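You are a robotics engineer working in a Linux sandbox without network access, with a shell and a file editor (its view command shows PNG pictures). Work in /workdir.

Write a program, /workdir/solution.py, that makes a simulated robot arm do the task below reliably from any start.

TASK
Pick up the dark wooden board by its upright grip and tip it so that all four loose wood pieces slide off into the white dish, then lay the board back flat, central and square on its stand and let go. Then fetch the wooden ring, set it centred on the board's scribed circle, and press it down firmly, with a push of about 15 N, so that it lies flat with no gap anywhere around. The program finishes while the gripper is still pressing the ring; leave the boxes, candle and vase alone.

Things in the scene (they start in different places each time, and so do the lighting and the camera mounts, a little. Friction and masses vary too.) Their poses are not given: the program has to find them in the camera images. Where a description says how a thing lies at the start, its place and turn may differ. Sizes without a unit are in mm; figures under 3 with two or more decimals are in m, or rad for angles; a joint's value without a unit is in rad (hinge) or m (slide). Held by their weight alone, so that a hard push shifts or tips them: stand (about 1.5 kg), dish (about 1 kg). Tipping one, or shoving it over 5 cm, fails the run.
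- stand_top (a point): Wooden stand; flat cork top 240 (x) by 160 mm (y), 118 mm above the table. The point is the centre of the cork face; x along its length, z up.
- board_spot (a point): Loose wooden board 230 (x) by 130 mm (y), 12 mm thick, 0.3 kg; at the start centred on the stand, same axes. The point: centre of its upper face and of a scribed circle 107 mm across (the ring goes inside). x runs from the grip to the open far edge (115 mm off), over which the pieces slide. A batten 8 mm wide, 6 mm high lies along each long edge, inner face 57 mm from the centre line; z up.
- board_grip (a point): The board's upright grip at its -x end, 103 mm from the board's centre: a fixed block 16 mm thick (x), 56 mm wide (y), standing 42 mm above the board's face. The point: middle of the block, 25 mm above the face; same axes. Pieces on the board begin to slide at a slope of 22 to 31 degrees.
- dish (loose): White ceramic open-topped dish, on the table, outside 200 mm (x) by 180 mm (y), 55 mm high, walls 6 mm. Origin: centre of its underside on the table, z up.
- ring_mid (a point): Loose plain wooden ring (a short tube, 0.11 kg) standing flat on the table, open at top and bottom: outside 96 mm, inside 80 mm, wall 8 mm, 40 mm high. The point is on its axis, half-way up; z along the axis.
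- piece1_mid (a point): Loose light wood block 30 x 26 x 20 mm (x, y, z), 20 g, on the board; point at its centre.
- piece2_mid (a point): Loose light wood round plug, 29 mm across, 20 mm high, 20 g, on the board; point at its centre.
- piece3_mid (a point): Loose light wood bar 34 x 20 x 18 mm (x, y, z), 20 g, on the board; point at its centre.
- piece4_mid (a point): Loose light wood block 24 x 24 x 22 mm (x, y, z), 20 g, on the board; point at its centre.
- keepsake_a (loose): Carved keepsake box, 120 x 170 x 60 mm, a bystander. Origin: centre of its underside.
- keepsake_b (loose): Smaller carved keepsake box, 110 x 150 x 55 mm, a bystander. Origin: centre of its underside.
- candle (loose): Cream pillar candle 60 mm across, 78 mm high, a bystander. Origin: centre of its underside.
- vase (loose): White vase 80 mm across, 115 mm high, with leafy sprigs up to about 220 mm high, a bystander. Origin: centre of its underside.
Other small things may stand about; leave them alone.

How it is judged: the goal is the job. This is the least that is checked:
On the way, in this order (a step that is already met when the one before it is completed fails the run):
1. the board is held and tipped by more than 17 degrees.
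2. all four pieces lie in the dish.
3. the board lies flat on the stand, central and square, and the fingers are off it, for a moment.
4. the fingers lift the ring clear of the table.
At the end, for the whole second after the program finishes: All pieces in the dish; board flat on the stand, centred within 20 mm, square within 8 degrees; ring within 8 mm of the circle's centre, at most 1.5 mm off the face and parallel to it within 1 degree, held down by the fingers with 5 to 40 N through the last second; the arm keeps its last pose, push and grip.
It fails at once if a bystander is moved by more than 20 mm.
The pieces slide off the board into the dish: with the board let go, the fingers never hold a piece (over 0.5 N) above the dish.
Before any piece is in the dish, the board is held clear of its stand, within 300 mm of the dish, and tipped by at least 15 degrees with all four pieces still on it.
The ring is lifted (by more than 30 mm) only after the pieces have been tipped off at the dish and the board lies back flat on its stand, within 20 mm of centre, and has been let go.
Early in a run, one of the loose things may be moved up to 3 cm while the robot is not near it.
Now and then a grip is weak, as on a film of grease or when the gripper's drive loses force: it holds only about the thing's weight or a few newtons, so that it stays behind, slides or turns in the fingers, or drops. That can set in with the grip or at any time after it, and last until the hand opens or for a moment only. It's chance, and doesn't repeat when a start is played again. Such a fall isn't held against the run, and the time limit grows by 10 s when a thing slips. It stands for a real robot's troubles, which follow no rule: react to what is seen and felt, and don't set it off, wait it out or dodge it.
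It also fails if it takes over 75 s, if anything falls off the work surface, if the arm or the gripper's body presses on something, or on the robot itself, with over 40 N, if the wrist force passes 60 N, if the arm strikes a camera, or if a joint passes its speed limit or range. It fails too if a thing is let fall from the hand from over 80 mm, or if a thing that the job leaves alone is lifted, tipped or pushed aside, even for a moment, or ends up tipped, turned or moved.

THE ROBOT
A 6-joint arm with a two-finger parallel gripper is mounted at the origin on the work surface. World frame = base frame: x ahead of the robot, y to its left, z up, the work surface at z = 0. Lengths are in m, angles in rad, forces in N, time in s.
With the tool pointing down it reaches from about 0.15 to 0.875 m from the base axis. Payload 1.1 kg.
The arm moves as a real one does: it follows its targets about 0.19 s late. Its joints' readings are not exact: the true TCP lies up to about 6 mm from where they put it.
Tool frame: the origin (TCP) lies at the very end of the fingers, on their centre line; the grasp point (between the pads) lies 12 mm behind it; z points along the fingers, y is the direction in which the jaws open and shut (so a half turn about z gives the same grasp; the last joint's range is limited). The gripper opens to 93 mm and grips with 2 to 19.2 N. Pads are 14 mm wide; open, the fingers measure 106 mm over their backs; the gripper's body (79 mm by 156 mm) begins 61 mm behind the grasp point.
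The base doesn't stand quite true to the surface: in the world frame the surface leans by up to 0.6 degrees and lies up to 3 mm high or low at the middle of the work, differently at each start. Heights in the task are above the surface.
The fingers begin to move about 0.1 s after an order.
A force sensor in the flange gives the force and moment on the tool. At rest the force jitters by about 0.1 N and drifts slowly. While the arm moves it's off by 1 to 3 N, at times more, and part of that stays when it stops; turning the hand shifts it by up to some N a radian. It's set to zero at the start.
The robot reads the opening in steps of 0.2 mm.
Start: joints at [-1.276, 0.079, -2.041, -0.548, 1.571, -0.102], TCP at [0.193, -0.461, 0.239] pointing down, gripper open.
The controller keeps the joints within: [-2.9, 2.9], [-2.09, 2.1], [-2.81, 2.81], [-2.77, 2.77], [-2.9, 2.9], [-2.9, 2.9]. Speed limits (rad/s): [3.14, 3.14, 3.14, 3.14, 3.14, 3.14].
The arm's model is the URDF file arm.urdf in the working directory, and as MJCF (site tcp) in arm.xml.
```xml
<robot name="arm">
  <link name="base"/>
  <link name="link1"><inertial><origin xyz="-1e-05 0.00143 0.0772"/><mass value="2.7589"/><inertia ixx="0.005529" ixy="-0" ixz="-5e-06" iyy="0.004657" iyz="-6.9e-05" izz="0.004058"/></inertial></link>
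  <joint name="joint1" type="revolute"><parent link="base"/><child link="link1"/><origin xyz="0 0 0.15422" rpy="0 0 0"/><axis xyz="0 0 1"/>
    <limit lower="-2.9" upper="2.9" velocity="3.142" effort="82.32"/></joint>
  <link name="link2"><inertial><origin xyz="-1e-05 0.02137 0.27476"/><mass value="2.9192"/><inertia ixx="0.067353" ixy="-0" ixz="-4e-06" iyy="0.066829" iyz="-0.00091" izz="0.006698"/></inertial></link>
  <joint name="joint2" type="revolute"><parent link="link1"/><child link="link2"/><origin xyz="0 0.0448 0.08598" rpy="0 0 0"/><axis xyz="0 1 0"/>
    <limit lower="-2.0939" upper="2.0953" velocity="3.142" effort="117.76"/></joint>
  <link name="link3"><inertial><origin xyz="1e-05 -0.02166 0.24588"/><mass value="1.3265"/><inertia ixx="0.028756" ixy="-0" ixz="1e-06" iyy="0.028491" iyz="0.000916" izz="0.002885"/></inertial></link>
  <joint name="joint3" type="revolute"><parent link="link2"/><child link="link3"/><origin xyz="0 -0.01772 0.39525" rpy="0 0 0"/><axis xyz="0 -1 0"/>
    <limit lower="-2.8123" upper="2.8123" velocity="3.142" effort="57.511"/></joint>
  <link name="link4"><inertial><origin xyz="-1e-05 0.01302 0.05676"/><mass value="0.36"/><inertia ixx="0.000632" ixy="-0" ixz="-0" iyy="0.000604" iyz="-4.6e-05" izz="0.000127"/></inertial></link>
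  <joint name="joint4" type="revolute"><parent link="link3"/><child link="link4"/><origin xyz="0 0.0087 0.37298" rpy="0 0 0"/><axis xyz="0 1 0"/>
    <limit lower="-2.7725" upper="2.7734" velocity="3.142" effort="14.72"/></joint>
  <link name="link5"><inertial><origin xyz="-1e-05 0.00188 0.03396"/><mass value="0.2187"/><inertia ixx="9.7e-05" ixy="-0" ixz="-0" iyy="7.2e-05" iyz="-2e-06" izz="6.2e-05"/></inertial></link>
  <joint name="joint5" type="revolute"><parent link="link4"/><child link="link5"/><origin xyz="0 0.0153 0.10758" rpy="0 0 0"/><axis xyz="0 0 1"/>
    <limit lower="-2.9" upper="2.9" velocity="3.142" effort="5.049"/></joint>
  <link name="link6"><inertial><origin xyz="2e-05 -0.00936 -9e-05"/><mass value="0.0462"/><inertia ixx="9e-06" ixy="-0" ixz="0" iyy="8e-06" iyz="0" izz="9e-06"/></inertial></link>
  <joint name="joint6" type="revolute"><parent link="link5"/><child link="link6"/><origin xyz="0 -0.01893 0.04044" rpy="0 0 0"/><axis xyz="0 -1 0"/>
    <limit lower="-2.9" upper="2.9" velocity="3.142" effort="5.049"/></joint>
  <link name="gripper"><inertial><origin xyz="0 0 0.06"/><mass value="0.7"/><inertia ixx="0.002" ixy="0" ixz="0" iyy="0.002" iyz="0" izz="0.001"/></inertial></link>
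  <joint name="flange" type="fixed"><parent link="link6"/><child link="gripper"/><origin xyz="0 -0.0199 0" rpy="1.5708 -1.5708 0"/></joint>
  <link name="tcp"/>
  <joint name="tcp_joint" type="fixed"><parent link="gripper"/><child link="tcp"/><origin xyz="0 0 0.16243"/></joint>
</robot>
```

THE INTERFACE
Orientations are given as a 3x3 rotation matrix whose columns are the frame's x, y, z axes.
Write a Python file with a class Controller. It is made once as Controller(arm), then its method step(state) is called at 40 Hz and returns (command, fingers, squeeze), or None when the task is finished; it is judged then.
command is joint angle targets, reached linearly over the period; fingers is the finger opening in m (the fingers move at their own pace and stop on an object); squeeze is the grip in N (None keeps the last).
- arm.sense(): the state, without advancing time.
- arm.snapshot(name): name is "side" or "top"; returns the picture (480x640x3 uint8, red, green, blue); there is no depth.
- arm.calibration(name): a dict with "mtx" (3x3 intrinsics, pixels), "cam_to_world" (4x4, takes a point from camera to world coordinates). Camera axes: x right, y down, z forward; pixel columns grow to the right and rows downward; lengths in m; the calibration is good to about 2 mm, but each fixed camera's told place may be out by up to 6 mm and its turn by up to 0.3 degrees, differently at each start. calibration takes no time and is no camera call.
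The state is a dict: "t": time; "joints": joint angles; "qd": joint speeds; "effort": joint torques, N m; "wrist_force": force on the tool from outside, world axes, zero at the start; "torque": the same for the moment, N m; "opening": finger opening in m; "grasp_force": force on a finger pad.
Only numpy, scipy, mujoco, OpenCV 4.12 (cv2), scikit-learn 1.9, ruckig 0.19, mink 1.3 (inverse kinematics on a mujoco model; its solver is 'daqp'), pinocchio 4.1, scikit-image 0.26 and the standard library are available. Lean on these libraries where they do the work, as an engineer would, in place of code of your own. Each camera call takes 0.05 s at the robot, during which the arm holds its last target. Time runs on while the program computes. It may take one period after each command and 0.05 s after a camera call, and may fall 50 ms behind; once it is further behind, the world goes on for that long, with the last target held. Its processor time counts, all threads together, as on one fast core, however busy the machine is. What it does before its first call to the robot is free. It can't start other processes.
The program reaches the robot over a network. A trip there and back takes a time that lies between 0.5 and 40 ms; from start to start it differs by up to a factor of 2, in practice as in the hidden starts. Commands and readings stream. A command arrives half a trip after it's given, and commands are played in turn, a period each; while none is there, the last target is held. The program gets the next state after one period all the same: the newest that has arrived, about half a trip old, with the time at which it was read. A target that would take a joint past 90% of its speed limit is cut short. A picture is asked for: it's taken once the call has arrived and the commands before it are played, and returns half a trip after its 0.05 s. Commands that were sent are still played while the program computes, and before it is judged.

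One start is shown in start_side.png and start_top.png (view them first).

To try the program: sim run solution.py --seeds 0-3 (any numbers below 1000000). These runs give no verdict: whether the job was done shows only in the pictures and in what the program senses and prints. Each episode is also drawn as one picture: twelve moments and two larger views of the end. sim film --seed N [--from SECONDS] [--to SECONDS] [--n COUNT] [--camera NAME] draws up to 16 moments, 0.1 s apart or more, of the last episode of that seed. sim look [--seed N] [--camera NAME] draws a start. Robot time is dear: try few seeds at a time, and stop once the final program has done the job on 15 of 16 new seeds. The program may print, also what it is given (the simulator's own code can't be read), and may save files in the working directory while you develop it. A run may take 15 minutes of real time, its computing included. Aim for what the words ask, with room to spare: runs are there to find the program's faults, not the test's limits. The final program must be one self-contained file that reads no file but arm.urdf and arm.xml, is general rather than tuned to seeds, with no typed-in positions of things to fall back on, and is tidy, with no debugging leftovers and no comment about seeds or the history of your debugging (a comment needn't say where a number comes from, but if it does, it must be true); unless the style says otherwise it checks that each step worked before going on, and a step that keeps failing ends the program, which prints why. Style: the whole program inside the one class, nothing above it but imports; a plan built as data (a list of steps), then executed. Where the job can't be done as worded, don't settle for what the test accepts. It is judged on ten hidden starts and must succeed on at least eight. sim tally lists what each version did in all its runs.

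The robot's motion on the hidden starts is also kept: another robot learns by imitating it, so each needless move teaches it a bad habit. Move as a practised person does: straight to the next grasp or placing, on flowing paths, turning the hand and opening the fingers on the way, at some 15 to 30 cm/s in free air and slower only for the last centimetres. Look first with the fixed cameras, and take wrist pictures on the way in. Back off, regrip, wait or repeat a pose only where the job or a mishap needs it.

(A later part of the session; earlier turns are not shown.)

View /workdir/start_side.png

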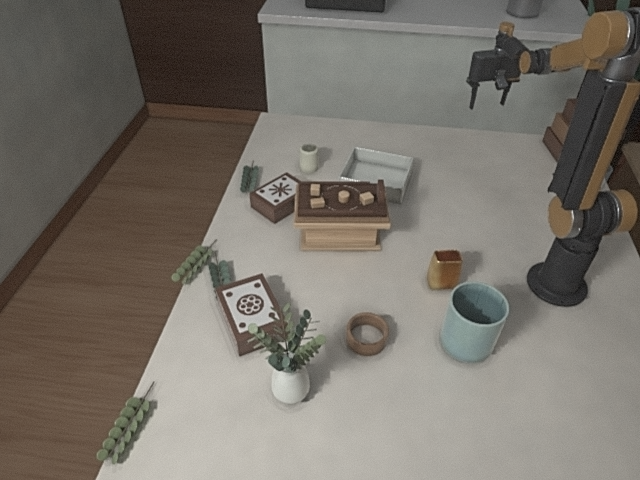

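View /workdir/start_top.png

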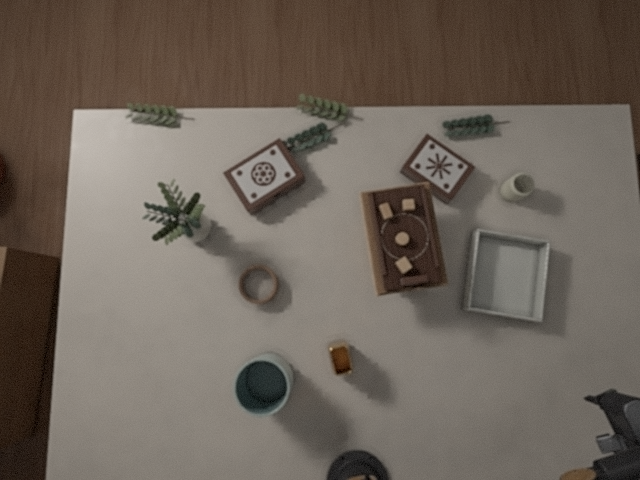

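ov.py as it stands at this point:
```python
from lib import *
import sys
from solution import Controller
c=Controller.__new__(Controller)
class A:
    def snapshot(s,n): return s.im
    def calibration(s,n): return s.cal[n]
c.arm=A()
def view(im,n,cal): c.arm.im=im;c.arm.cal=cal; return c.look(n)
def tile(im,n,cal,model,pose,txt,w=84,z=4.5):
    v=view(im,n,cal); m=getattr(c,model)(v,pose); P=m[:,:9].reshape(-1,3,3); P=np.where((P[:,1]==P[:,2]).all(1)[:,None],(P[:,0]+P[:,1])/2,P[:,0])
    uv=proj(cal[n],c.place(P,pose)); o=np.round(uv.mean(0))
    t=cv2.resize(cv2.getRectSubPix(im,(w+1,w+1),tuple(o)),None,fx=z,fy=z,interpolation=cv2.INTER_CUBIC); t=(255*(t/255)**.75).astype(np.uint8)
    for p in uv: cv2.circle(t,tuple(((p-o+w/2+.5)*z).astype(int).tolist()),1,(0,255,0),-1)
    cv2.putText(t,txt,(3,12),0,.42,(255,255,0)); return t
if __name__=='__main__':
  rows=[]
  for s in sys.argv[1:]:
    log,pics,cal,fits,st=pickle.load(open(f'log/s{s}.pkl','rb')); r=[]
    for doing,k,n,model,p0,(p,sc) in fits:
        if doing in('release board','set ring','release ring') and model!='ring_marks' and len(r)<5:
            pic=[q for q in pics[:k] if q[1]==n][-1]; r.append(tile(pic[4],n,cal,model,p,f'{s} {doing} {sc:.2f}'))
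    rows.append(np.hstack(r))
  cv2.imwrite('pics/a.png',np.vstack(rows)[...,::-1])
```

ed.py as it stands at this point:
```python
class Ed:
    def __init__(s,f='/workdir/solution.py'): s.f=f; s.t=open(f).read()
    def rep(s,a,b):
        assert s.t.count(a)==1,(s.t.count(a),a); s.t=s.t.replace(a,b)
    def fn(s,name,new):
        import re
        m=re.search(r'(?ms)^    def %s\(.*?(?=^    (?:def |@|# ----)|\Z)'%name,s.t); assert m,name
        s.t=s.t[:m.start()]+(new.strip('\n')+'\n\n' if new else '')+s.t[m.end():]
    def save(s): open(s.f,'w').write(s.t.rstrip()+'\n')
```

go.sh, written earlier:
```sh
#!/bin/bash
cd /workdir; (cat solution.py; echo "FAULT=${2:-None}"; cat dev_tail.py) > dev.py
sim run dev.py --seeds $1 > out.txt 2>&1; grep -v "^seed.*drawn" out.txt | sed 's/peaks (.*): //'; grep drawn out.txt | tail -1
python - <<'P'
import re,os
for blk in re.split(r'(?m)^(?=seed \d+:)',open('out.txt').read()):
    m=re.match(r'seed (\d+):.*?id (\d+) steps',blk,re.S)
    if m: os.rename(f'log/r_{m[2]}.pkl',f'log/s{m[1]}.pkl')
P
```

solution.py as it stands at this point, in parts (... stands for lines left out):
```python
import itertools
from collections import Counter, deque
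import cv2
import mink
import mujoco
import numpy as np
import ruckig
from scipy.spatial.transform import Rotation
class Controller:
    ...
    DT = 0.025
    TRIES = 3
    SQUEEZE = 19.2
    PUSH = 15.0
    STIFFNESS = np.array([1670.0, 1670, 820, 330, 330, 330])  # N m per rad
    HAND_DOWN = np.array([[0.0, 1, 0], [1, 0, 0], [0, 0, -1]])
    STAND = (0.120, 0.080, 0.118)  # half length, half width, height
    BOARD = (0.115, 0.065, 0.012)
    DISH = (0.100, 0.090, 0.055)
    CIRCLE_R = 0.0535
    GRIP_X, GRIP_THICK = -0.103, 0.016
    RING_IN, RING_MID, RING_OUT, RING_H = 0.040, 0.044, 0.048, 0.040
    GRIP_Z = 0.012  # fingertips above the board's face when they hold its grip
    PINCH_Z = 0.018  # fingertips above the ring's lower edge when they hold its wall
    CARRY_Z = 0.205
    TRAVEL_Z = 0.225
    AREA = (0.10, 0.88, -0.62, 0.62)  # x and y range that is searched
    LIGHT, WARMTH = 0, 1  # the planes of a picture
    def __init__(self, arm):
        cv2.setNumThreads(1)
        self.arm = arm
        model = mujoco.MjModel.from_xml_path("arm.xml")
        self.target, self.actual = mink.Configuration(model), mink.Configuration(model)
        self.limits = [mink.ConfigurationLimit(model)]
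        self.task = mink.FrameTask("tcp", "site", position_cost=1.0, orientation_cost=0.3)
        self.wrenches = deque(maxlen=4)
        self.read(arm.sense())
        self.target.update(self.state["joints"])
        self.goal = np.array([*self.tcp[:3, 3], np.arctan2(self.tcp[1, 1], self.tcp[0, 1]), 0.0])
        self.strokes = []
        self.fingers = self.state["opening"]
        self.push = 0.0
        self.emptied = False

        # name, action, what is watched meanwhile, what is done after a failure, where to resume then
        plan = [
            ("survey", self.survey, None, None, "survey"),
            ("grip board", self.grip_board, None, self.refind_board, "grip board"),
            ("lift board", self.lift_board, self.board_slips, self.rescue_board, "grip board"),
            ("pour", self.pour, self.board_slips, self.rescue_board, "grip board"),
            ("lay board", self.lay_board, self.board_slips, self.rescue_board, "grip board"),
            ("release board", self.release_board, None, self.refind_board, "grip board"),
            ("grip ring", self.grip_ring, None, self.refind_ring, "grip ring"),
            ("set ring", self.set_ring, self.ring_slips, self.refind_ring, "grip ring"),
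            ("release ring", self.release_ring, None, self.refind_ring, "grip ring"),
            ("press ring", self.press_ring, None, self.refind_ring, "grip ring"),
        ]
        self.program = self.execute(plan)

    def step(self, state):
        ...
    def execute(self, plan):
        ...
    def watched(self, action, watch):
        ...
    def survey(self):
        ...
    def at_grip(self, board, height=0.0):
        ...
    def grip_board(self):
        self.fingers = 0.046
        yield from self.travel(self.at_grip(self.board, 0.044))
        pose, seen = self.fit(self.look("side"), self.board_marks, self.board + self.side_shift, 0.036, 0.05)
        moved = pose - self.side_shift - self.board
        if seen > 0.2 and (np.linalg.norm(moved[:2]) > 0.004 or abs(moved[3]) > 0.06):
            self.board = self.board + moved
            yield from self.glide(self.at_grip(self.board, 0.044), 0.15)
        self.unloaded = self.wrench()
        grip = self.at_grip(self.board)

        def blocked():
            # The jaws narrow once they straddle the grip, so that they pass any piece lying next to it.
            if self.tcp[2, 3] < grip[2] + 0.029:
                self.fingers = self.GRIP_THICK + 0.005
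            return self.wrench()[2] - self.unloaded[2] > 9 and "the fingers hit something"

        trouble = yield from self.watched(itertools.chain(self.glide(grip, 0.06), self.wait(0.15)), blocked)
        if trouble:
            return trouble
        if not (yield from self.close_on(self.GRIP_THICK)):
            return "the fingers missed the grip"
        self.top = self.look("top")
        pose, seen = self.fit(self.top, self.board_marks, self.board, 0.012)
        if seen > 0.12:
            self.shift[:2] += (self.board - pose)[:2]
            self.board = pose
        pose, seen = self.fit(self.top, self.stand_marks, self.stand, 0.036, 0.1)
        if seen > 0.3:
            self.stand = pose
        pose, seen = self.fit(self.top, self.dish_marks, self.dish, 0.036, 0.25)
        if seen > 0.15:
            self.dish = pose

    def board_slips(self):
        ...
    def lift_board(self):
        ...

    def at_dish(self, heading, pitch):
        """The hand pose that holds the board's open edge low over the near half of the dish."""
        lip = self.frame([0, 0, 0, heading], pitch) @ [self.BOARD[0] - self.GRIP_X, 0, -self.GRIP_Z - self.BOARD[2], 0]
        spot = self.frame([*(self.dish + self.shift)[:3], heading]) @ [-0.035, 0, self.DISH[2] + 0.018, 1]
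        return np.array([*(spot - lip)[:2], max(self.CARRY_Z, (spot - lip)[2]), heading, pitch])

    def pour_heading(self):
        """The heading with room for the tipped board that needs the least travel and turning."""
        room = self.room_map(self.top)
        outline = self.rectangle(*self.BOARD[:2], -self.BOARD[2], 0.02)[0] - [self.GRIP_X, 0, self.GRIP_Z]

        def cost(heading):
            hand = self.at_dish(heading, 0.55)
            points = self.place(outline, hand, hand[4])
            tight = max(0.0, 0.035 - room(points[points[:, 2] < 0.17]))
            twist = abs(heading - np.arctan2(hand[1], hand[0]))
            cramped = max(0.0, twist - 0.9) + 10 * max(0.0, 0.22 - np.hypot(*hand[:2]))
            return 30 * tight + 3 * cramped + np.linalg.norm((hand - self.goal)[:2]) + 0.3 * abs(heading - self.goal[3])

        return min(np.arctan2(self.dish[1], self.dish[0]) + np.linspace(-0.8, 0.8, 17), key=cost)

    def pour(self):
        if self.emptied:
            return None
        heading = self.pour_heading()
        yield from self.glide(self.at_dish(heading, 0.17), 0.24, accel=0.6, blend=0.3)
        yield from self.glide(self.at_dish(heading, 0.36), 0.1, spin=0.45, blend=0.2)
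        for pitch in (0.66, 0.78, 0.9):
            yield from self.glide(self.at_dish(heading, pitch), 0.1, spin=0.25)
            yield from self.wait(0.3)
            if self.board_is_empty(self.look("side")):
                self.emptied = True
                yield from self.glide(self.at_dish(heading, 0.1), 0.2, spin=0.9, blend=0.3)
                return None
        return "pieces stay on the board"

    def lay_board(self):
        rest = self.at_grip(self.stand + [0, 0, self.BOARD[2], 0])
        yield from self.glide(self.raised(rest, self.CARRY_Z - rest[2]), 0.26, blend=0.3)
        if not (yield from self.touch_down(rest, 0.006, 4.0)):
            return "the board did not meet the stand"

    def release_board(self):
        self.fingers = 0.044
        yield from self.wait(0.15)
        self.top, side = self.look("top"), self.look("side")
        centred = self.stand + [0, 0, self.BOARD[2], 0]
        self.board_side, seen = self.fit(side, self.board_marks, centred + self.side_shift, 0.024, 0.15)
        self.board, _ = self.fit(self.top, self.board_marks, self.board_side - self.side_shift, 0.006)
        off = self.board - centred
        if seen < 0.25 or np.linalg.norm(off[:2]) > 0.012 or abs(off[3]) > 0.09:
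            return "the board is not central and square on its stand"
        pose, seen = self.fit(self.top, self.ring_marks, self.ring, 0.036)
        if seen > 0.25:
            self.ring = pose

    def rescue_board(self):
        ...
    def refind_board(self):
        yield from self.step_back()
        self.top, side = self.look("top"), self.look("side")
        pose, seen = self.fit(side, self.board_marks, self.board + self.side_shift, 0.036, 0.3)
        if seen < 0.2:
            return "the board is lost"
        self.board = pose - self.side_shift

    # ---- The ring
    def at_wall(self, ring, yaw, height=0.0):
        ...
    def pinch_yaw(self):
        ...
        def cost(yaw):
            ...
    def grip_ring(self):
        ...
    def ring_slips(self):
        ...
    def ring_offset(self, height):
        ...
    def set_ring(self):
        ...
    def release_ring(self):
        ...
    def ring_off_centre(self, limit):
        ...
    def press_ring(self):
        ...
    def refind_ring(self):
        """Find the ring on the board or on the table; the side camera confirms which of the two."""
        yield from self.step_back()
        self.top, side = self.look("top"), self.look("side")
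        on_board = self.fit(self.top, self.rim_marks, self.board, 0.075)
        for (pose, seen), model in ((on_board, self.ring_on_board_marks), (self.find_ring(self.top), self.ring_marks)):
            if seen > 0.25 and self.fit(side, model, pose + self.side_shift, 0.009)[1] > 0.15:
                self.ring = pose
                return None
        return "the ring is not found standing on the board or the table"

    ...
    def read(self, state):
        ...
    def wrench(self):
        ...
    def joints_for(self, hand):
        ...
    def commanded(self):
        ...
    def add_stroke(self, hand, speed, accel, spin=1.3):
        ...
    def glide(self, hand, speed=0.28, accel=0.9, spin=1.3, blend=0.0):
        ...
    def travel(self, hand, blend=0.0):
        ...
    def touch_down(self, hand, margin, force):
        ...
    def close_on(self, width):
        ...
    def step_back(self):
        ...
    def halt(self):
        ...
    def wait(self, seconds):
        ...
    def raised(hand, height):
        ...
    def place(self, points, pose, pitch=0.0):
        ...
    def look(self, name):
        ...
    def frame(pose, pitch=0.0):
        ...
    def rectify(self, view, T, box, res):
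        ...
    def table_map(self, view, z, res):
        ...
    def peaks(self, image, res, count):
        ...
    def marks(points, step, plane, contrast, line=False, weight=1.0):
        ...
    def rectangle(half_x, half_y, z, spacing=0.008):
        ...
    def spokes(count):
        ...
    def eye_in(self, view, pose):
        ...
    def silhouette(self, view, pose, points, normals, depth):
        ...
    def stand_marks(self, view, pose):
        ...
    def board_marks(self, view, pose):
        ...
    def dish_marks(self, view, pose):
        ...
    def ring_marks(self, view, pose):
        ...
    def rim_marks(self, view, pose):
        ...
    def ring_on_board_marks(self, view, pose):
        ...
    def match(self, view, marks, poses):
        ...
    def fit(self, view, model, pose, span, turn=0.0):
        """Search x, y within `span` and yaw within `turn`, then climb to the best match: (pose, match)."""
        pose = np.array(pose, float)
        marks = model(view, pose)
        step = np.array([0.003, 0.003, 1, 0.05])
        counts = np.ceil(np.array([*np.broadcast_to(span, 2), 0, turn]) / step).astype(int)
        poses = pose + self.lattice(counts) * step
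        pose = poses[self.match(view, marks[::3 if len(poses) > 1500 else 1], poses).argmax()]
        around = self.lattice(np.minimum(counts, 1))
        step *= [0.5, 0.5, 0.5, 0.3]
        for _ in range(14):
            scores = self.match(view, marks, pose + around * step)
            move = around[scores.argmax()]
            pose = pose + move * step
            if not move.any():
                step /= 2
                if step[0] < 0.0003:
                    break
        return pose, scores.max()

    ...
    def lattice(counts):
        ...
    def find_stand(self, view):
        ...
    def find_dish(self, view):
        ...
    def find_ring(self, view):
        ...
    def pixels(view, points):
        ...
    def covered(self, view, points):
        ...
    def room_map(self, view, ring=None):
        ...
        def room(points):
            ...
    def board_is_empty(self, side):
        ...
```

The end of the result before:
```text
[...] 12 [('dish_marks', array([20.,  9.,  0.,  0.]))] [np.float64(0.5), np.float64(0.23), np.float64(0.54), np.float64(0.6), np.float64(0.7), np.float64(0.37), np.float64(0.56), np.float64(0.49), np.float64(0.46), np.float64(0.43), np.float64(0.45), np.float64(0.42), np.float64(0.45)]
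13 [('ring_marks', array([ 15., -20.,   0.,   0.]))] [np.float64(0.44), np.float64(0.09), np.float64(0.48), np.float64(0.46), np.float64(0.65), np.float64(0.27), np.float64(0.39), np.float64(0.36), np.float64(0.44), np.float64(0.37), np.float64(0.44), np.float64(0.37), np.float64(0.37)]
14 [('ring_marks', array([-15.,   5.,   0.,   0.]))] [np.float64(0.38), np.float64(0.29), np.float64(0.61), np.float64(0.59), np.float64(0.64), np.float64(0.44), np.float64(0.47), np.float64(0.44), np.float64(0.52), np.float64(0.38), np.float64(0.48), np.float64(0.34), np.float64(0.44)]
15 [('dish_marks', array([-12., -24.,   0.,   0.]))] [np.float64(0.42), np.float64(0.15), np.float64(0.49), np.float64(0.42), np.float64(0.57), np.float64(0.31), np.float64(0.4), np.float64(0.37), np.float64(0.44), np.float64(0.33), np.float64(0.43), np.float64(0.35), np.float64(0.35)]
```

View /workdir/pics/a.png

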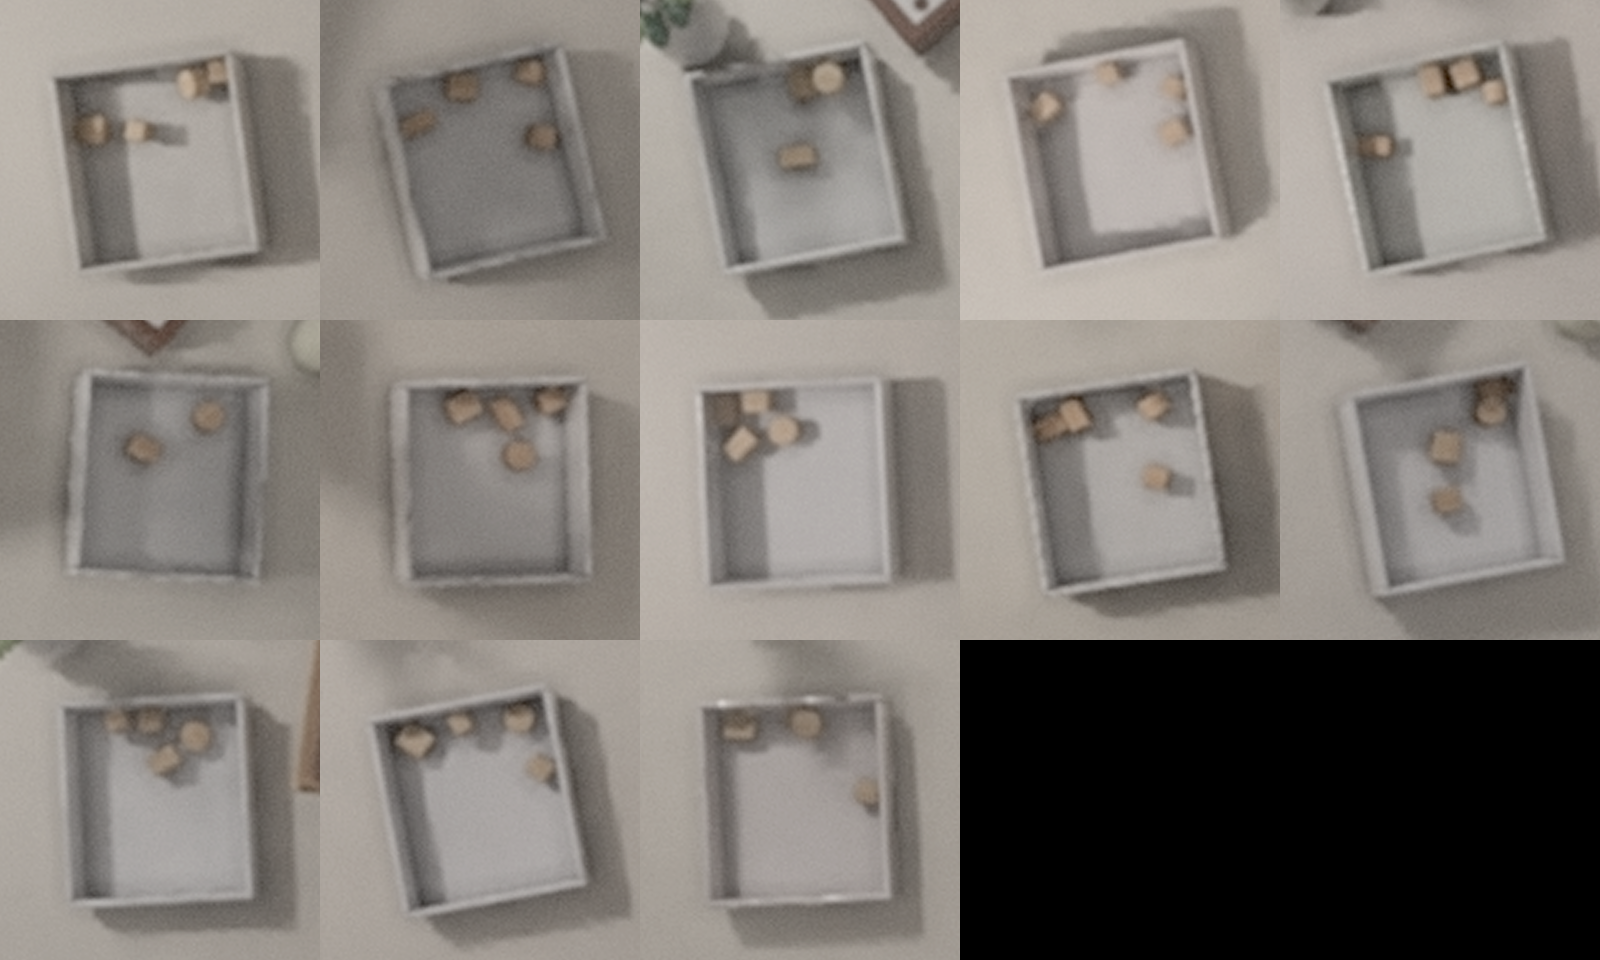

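```bash
cd /workdir; python - <<'E'
from ov import *
R=[]
for s in (5,15):
    log,pics,cal,fits,st=pickle.load(open(f'log/s{s}.pkl','rb')); r=[]
    for n in('top','side'):
        im=[p for p in pics if p[0]=='release board' and p[1]==n][0][4]
        u=proj(cal[n],st['dish'][:3]); r.append(cv2.resize(cv2.getRectSubPix(im,(300,240),tuple(u)),None,fx=3,fy=3,interpolation=cv2.INTER_CUBIC))
    R.append(np.hstack(r))
cv2.imwrite('pics/a.png',np.vstack(R)[...,::-1])
E
sim film --seed 15 --from 7.2 --to 8.7 --n 16
```

View /workdir/pics/a.png

```text
picture: /workdir/pics/part_1_15.png
```

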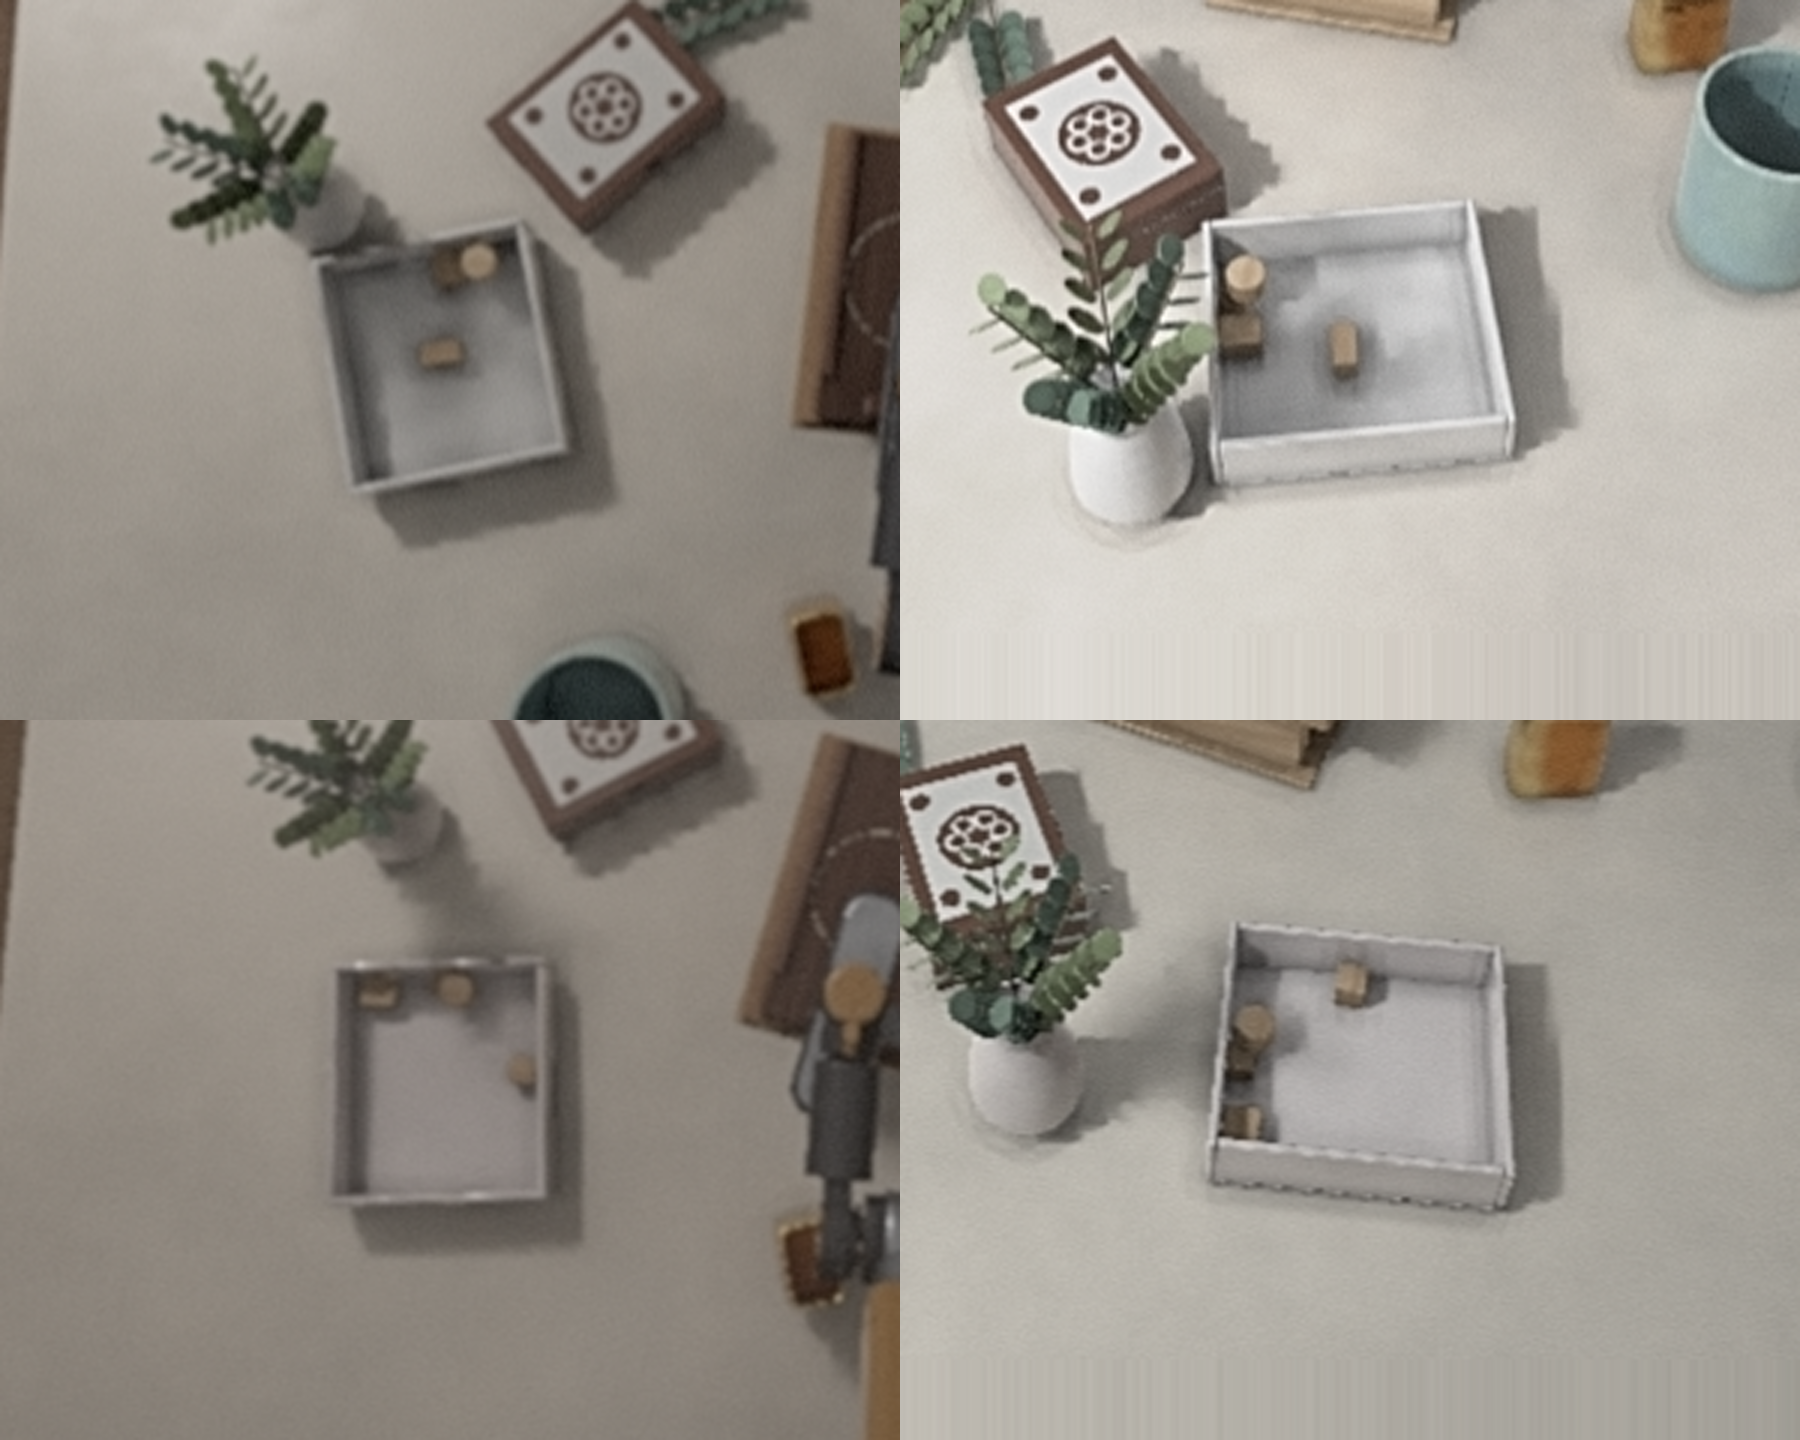

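```bash
cd /workdir; python - <<'E'
import pickle,numpy as np
for s in range(2,16):
    log=pickle.load(open(f'log/s{s}.pkl','rb'))[0]; o=[]
    for tags in(('lift board','pour','lay board'),('set ring',)):
        L=[l for l in log if l['tag'] in tags]; g=[l['grasp_force'] for l in L]; w=[l['opening']*1e3 for l in L]
        o+=['g %.1f-%.1f o %.1f-%.1f zend %.1f'%(min(g),max(g),min(w),max(w),L[-1]['tcp'][2,3]*1e3)]
    print(s,o)
from ed import *
e=Ed()
e.rep('''        self.top = self.look("top")
        pose, seen = self.fit(self.top, self.board_marks, self.board, 0.012)
        if seen > 0.12:
            self.shift[:2] += (self.board - pose)[:2]
            self.board = pose
''','''        self.top, side = self.look("top"), self.look("side")
        # The jaws pull the grip to their middle, which shows how far the arm is from the cameras' reckoning.
        pose, seen = self.fit(side, self.board_marks, self.board + self.side_shift, 0.012)
        if seen > 0.2:
            along = self.frame(self.board)[:, 0]
            pulled = along * ((pose - self.side_shift - self.board) @ along)
            self.board, self.shift = self.board + pulled, self.shift - pulled
''')
e.rep('''        around = self.lattice''','''        if turn:
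            poses = pose + np.outer(np.arange(-0.2, 0.2, 0.02), [0, 0, 0, 1])
            pose = poses[self.match(view, marks, poses).argmax()]
        around = self.lattice''')
e.fn('at_dish','''
    def at_dish(self, heading, pitch, lowest):
        """The hand pose, no lower than `lowest`, that holds the board's open edge over the near half of the dish."""
        edge = self.place([self.BOARD[0] - self.GRIP_X, 0, -self.GRIP_Z - self.BOARD[2]], [0, 0, 0, heading], pitch)
        x, y, z = self.place([-0.046, 0, self.DISH[2] + 0.018], [*(self.dish + self.shift)[:3], heading]) - edge
        return np.array([x, y, max(z, lowest), heading, pitch])
''')
e.fn('pour_heading','''
    def pour_heading(self):
        """The heading with room for the tipped board that needs the least travel and turning, and that room."""
        room = self.room_map(self.top)
        outline = self.rectangle(*self.BOARD[:2], -self.BOARD[2], 0.02)[0] - [self.GRIP_X, 0, self.GRIP_Z]
        options = []
        for heading in np.arctan2(self.dish[1], self.dish[0]) + np.linspace(-0.8, 0.8, 17):
            hand = self.at_dish(heading, 0.36, 0.0)
            free = room(self.place(outline, hand, hand[4]))
            twist = abs(heading - np.arctan2(hand[1], hand[0]))
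            cramped = max(0.0, twist - 0.9) + 10 * max(0.0, 0.21 - np.hypot(*hand[:2]))
            effort = np.linalg.norm((hand - self.goal)[:2]) + 0.3 * abs(heading - self.goal[3])
            options.append((15 * max(0.0, 0.03 - free) + 3 * cramped + effort, heading, free))
        return min(options)[1:]
''')
e.fn('pour','''
    def pour(self):
        if self.emptied:
            return None
        heading, room = self.pour_heading()
        lowest = 0.0 if room > 0.02 else self.CARRY_Z
        yield from self.glide(self.at_dish(heading, 0.17, self.CARRY_Z), 0.24, accel=0.6, blend=0.3)
        yield from self.glide(self.at_dish(heading, 0.36, lowest), 0.1, spin=0.45, blend=0.2)
        for pitch in (0.66, 0.78, 0.9):
            yield from self.glide(self.at_dish(heading, pitch, lowest), 0.1, spin=0.25)
            yield from self.wait(0.3)
            if self.board_is_empty(self.look("side")):
                self.emptied = True
                yield from self.glide(self.at_dish(heading, 0.1, self.CARRY_Z), 0.2, spin=0.9, blend=0.3)
                return None
        return "pieces stay on the board"
''')
e.save()
E
python - <<'E'
from ov import *
out=[]
for s in range(2,16):
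    log,pics,cal,fits,st=pickle.load(open(f'log/s{s}.pkl','rb')); c.__dict__.update(st)
    p=[p for p in pics if p[0]=='grip board' and p[1]=='top'][0]; c.top=view(p[4],'top',cal); c.goal=p[3]
    h,room=c.pour_heading(); im=p[4].copy()
    outline = c.rectangle(*c.BOARD[:2], -c.BOARD[2], 0.01)[0] - [c.GRIP_X, 0, c.GRIP_Z]; hand=c.at_dish(h,.36,0)
    for u in c.pixels(c.top,c.place(outline,hand,.36)): cv2.circle(im,tuple(u.tolist()),1,(0,255,0),-1)
    p=[p for p in pics if p[0]=='release board' and p[1]=='top'][0]; c.top=view(p[4],'top',cal); c.goal=p[3]
    c.ring=[f[5][0] for f in fits if f[0]=='release board' and f[3]=='ring_marks'][0]
    y=c.pinch_yaw()
    for u in c.pixels(c.top,c.place(c.rectangle(.078,.04,.073,.01)[0],c.at_wall(c.ring,y))): cv2.circle(im,tuple(u.tolist()),1,(255,255,0),-1)
    cv2.putText(im,f'{s} h{h:.2f} room{room*1e3:.0f} y{y:.2f}',(100,135),0,.6,(255,255,0)); out.append(im[110:460,90:570])
out+=[out[0]*0]*2
cv2.imwrite('pics/b.png',np.vstack([np.hstack(out[i*4:i*4+4]) for i in range(4)])[...,::-1])
E
./go.sh 16 "('pour',3.3,99,2.0)"; ./go.sh 17 "('lay board',0.5,99,2.0)"
```

View /workdir/pics/b.png

```text
2 ['g 19.2-19.4 o 15.8-16.0 zend 142.4', 'g 19.2-19.2 o 7.1-7.1 zend 145.8']
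3 ['g 19.1-19.3 o 15.8-16.0 zend 142.5', 'g 19.0-19.0 o 7.0-7.1 zend 151.1']
4 ['g 19.1-19.5 o 16.0-16.0 zend 142.7', 'g 19.2-19.2 o 7.1-7.1 zend 147.3']
5 ['g 19.2-21.6 o 15.8-16.0 zend 147.3', 'g 10.9-21.2 o 7.0-7.4 zend 155.6']
6 ['g 19.2-19.4 o 15.8-16.0 zend 142.4', 'g 19.2-19.2 o 7.1-7.1 zend 148.4']
7 ['g 19.1-19.3 o 15.8-16.0 zend 142.5', 'g 17.1-17.3 o 7.4-7.6 zend 150.8']
8 ['g 0.0-19.4 o 15.8-40.0 zend 142.4', 'g 19.4-19.4 o 7.9-7.9 zend 147.7']
9 ['g 19.2-19.4 o 15.8-16.0 zend 142.4', 'g 20.6-20.6 o 8.1-8.1 zend 148.6']
10 ['g 19.1-19.4 o 16.0-16.0 zend 142.4', 'g 21.1-21.2 o 7.6-7.6 zend 148.5']
11 ['g 19.1-19.3 o 15.8-16.0 zend 142.4', 'g 19.2-19.2 o 7.1-7.1 zend 147.7']
12 ['g 19.1-19.4 o 15.8-16.0 zend 142.8', 'g 20.2-20.2 o 7.1-7.1 zend 150.0']
13 ['g 19.2-19.5 o 15.8-16.0 zend 142.6', 'g 19.2-19.2 o 7.1-7.1 zend 149.6']
14 ['g 19.1-19.3 o 15.8-16.0 zend 142.6', 'g 21.7-22.1 o 8.1-8.1 zend 147.6']
15 ['g 19.1-19.4 o 15.8-16.0 zend 142.7', 'g 19.0-19.0 o 7.1-7.1 zend 150.0']
seed 16: ran (13.47 s, 0.29 s of it while the program computed)
  {'wrist_N': 10.08, 'joint_speed': 0.3}
  printed:
    8.5 s, pour: the board slips
    Stopped: the board is lost.
    id 4032030 steps {'survey': 0.0, 'grip board': 0.3, 'lift board': 4.4, 'pour': 5.1}
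1 run
seed 16 drawn, picture: /workdir/pics/film_41_16.png
seed 17: ran (18.65 s, 0.13 s of it while the program computed)
  {'wrist_N': 4.39, 'joint_speed': 0.28}
  printed:
    10.9 s, lay board: the board slips
    Stopped: the board is lost.
    id 4255957 steps {'survey': 0.0, 'grip board': 0.2, 'lift board': 4.4, 'pour': 5.0, 'lay board': 10.3}
1 run
seed 17 drawn, picture: /workdir/pics/film_42_17.png
```

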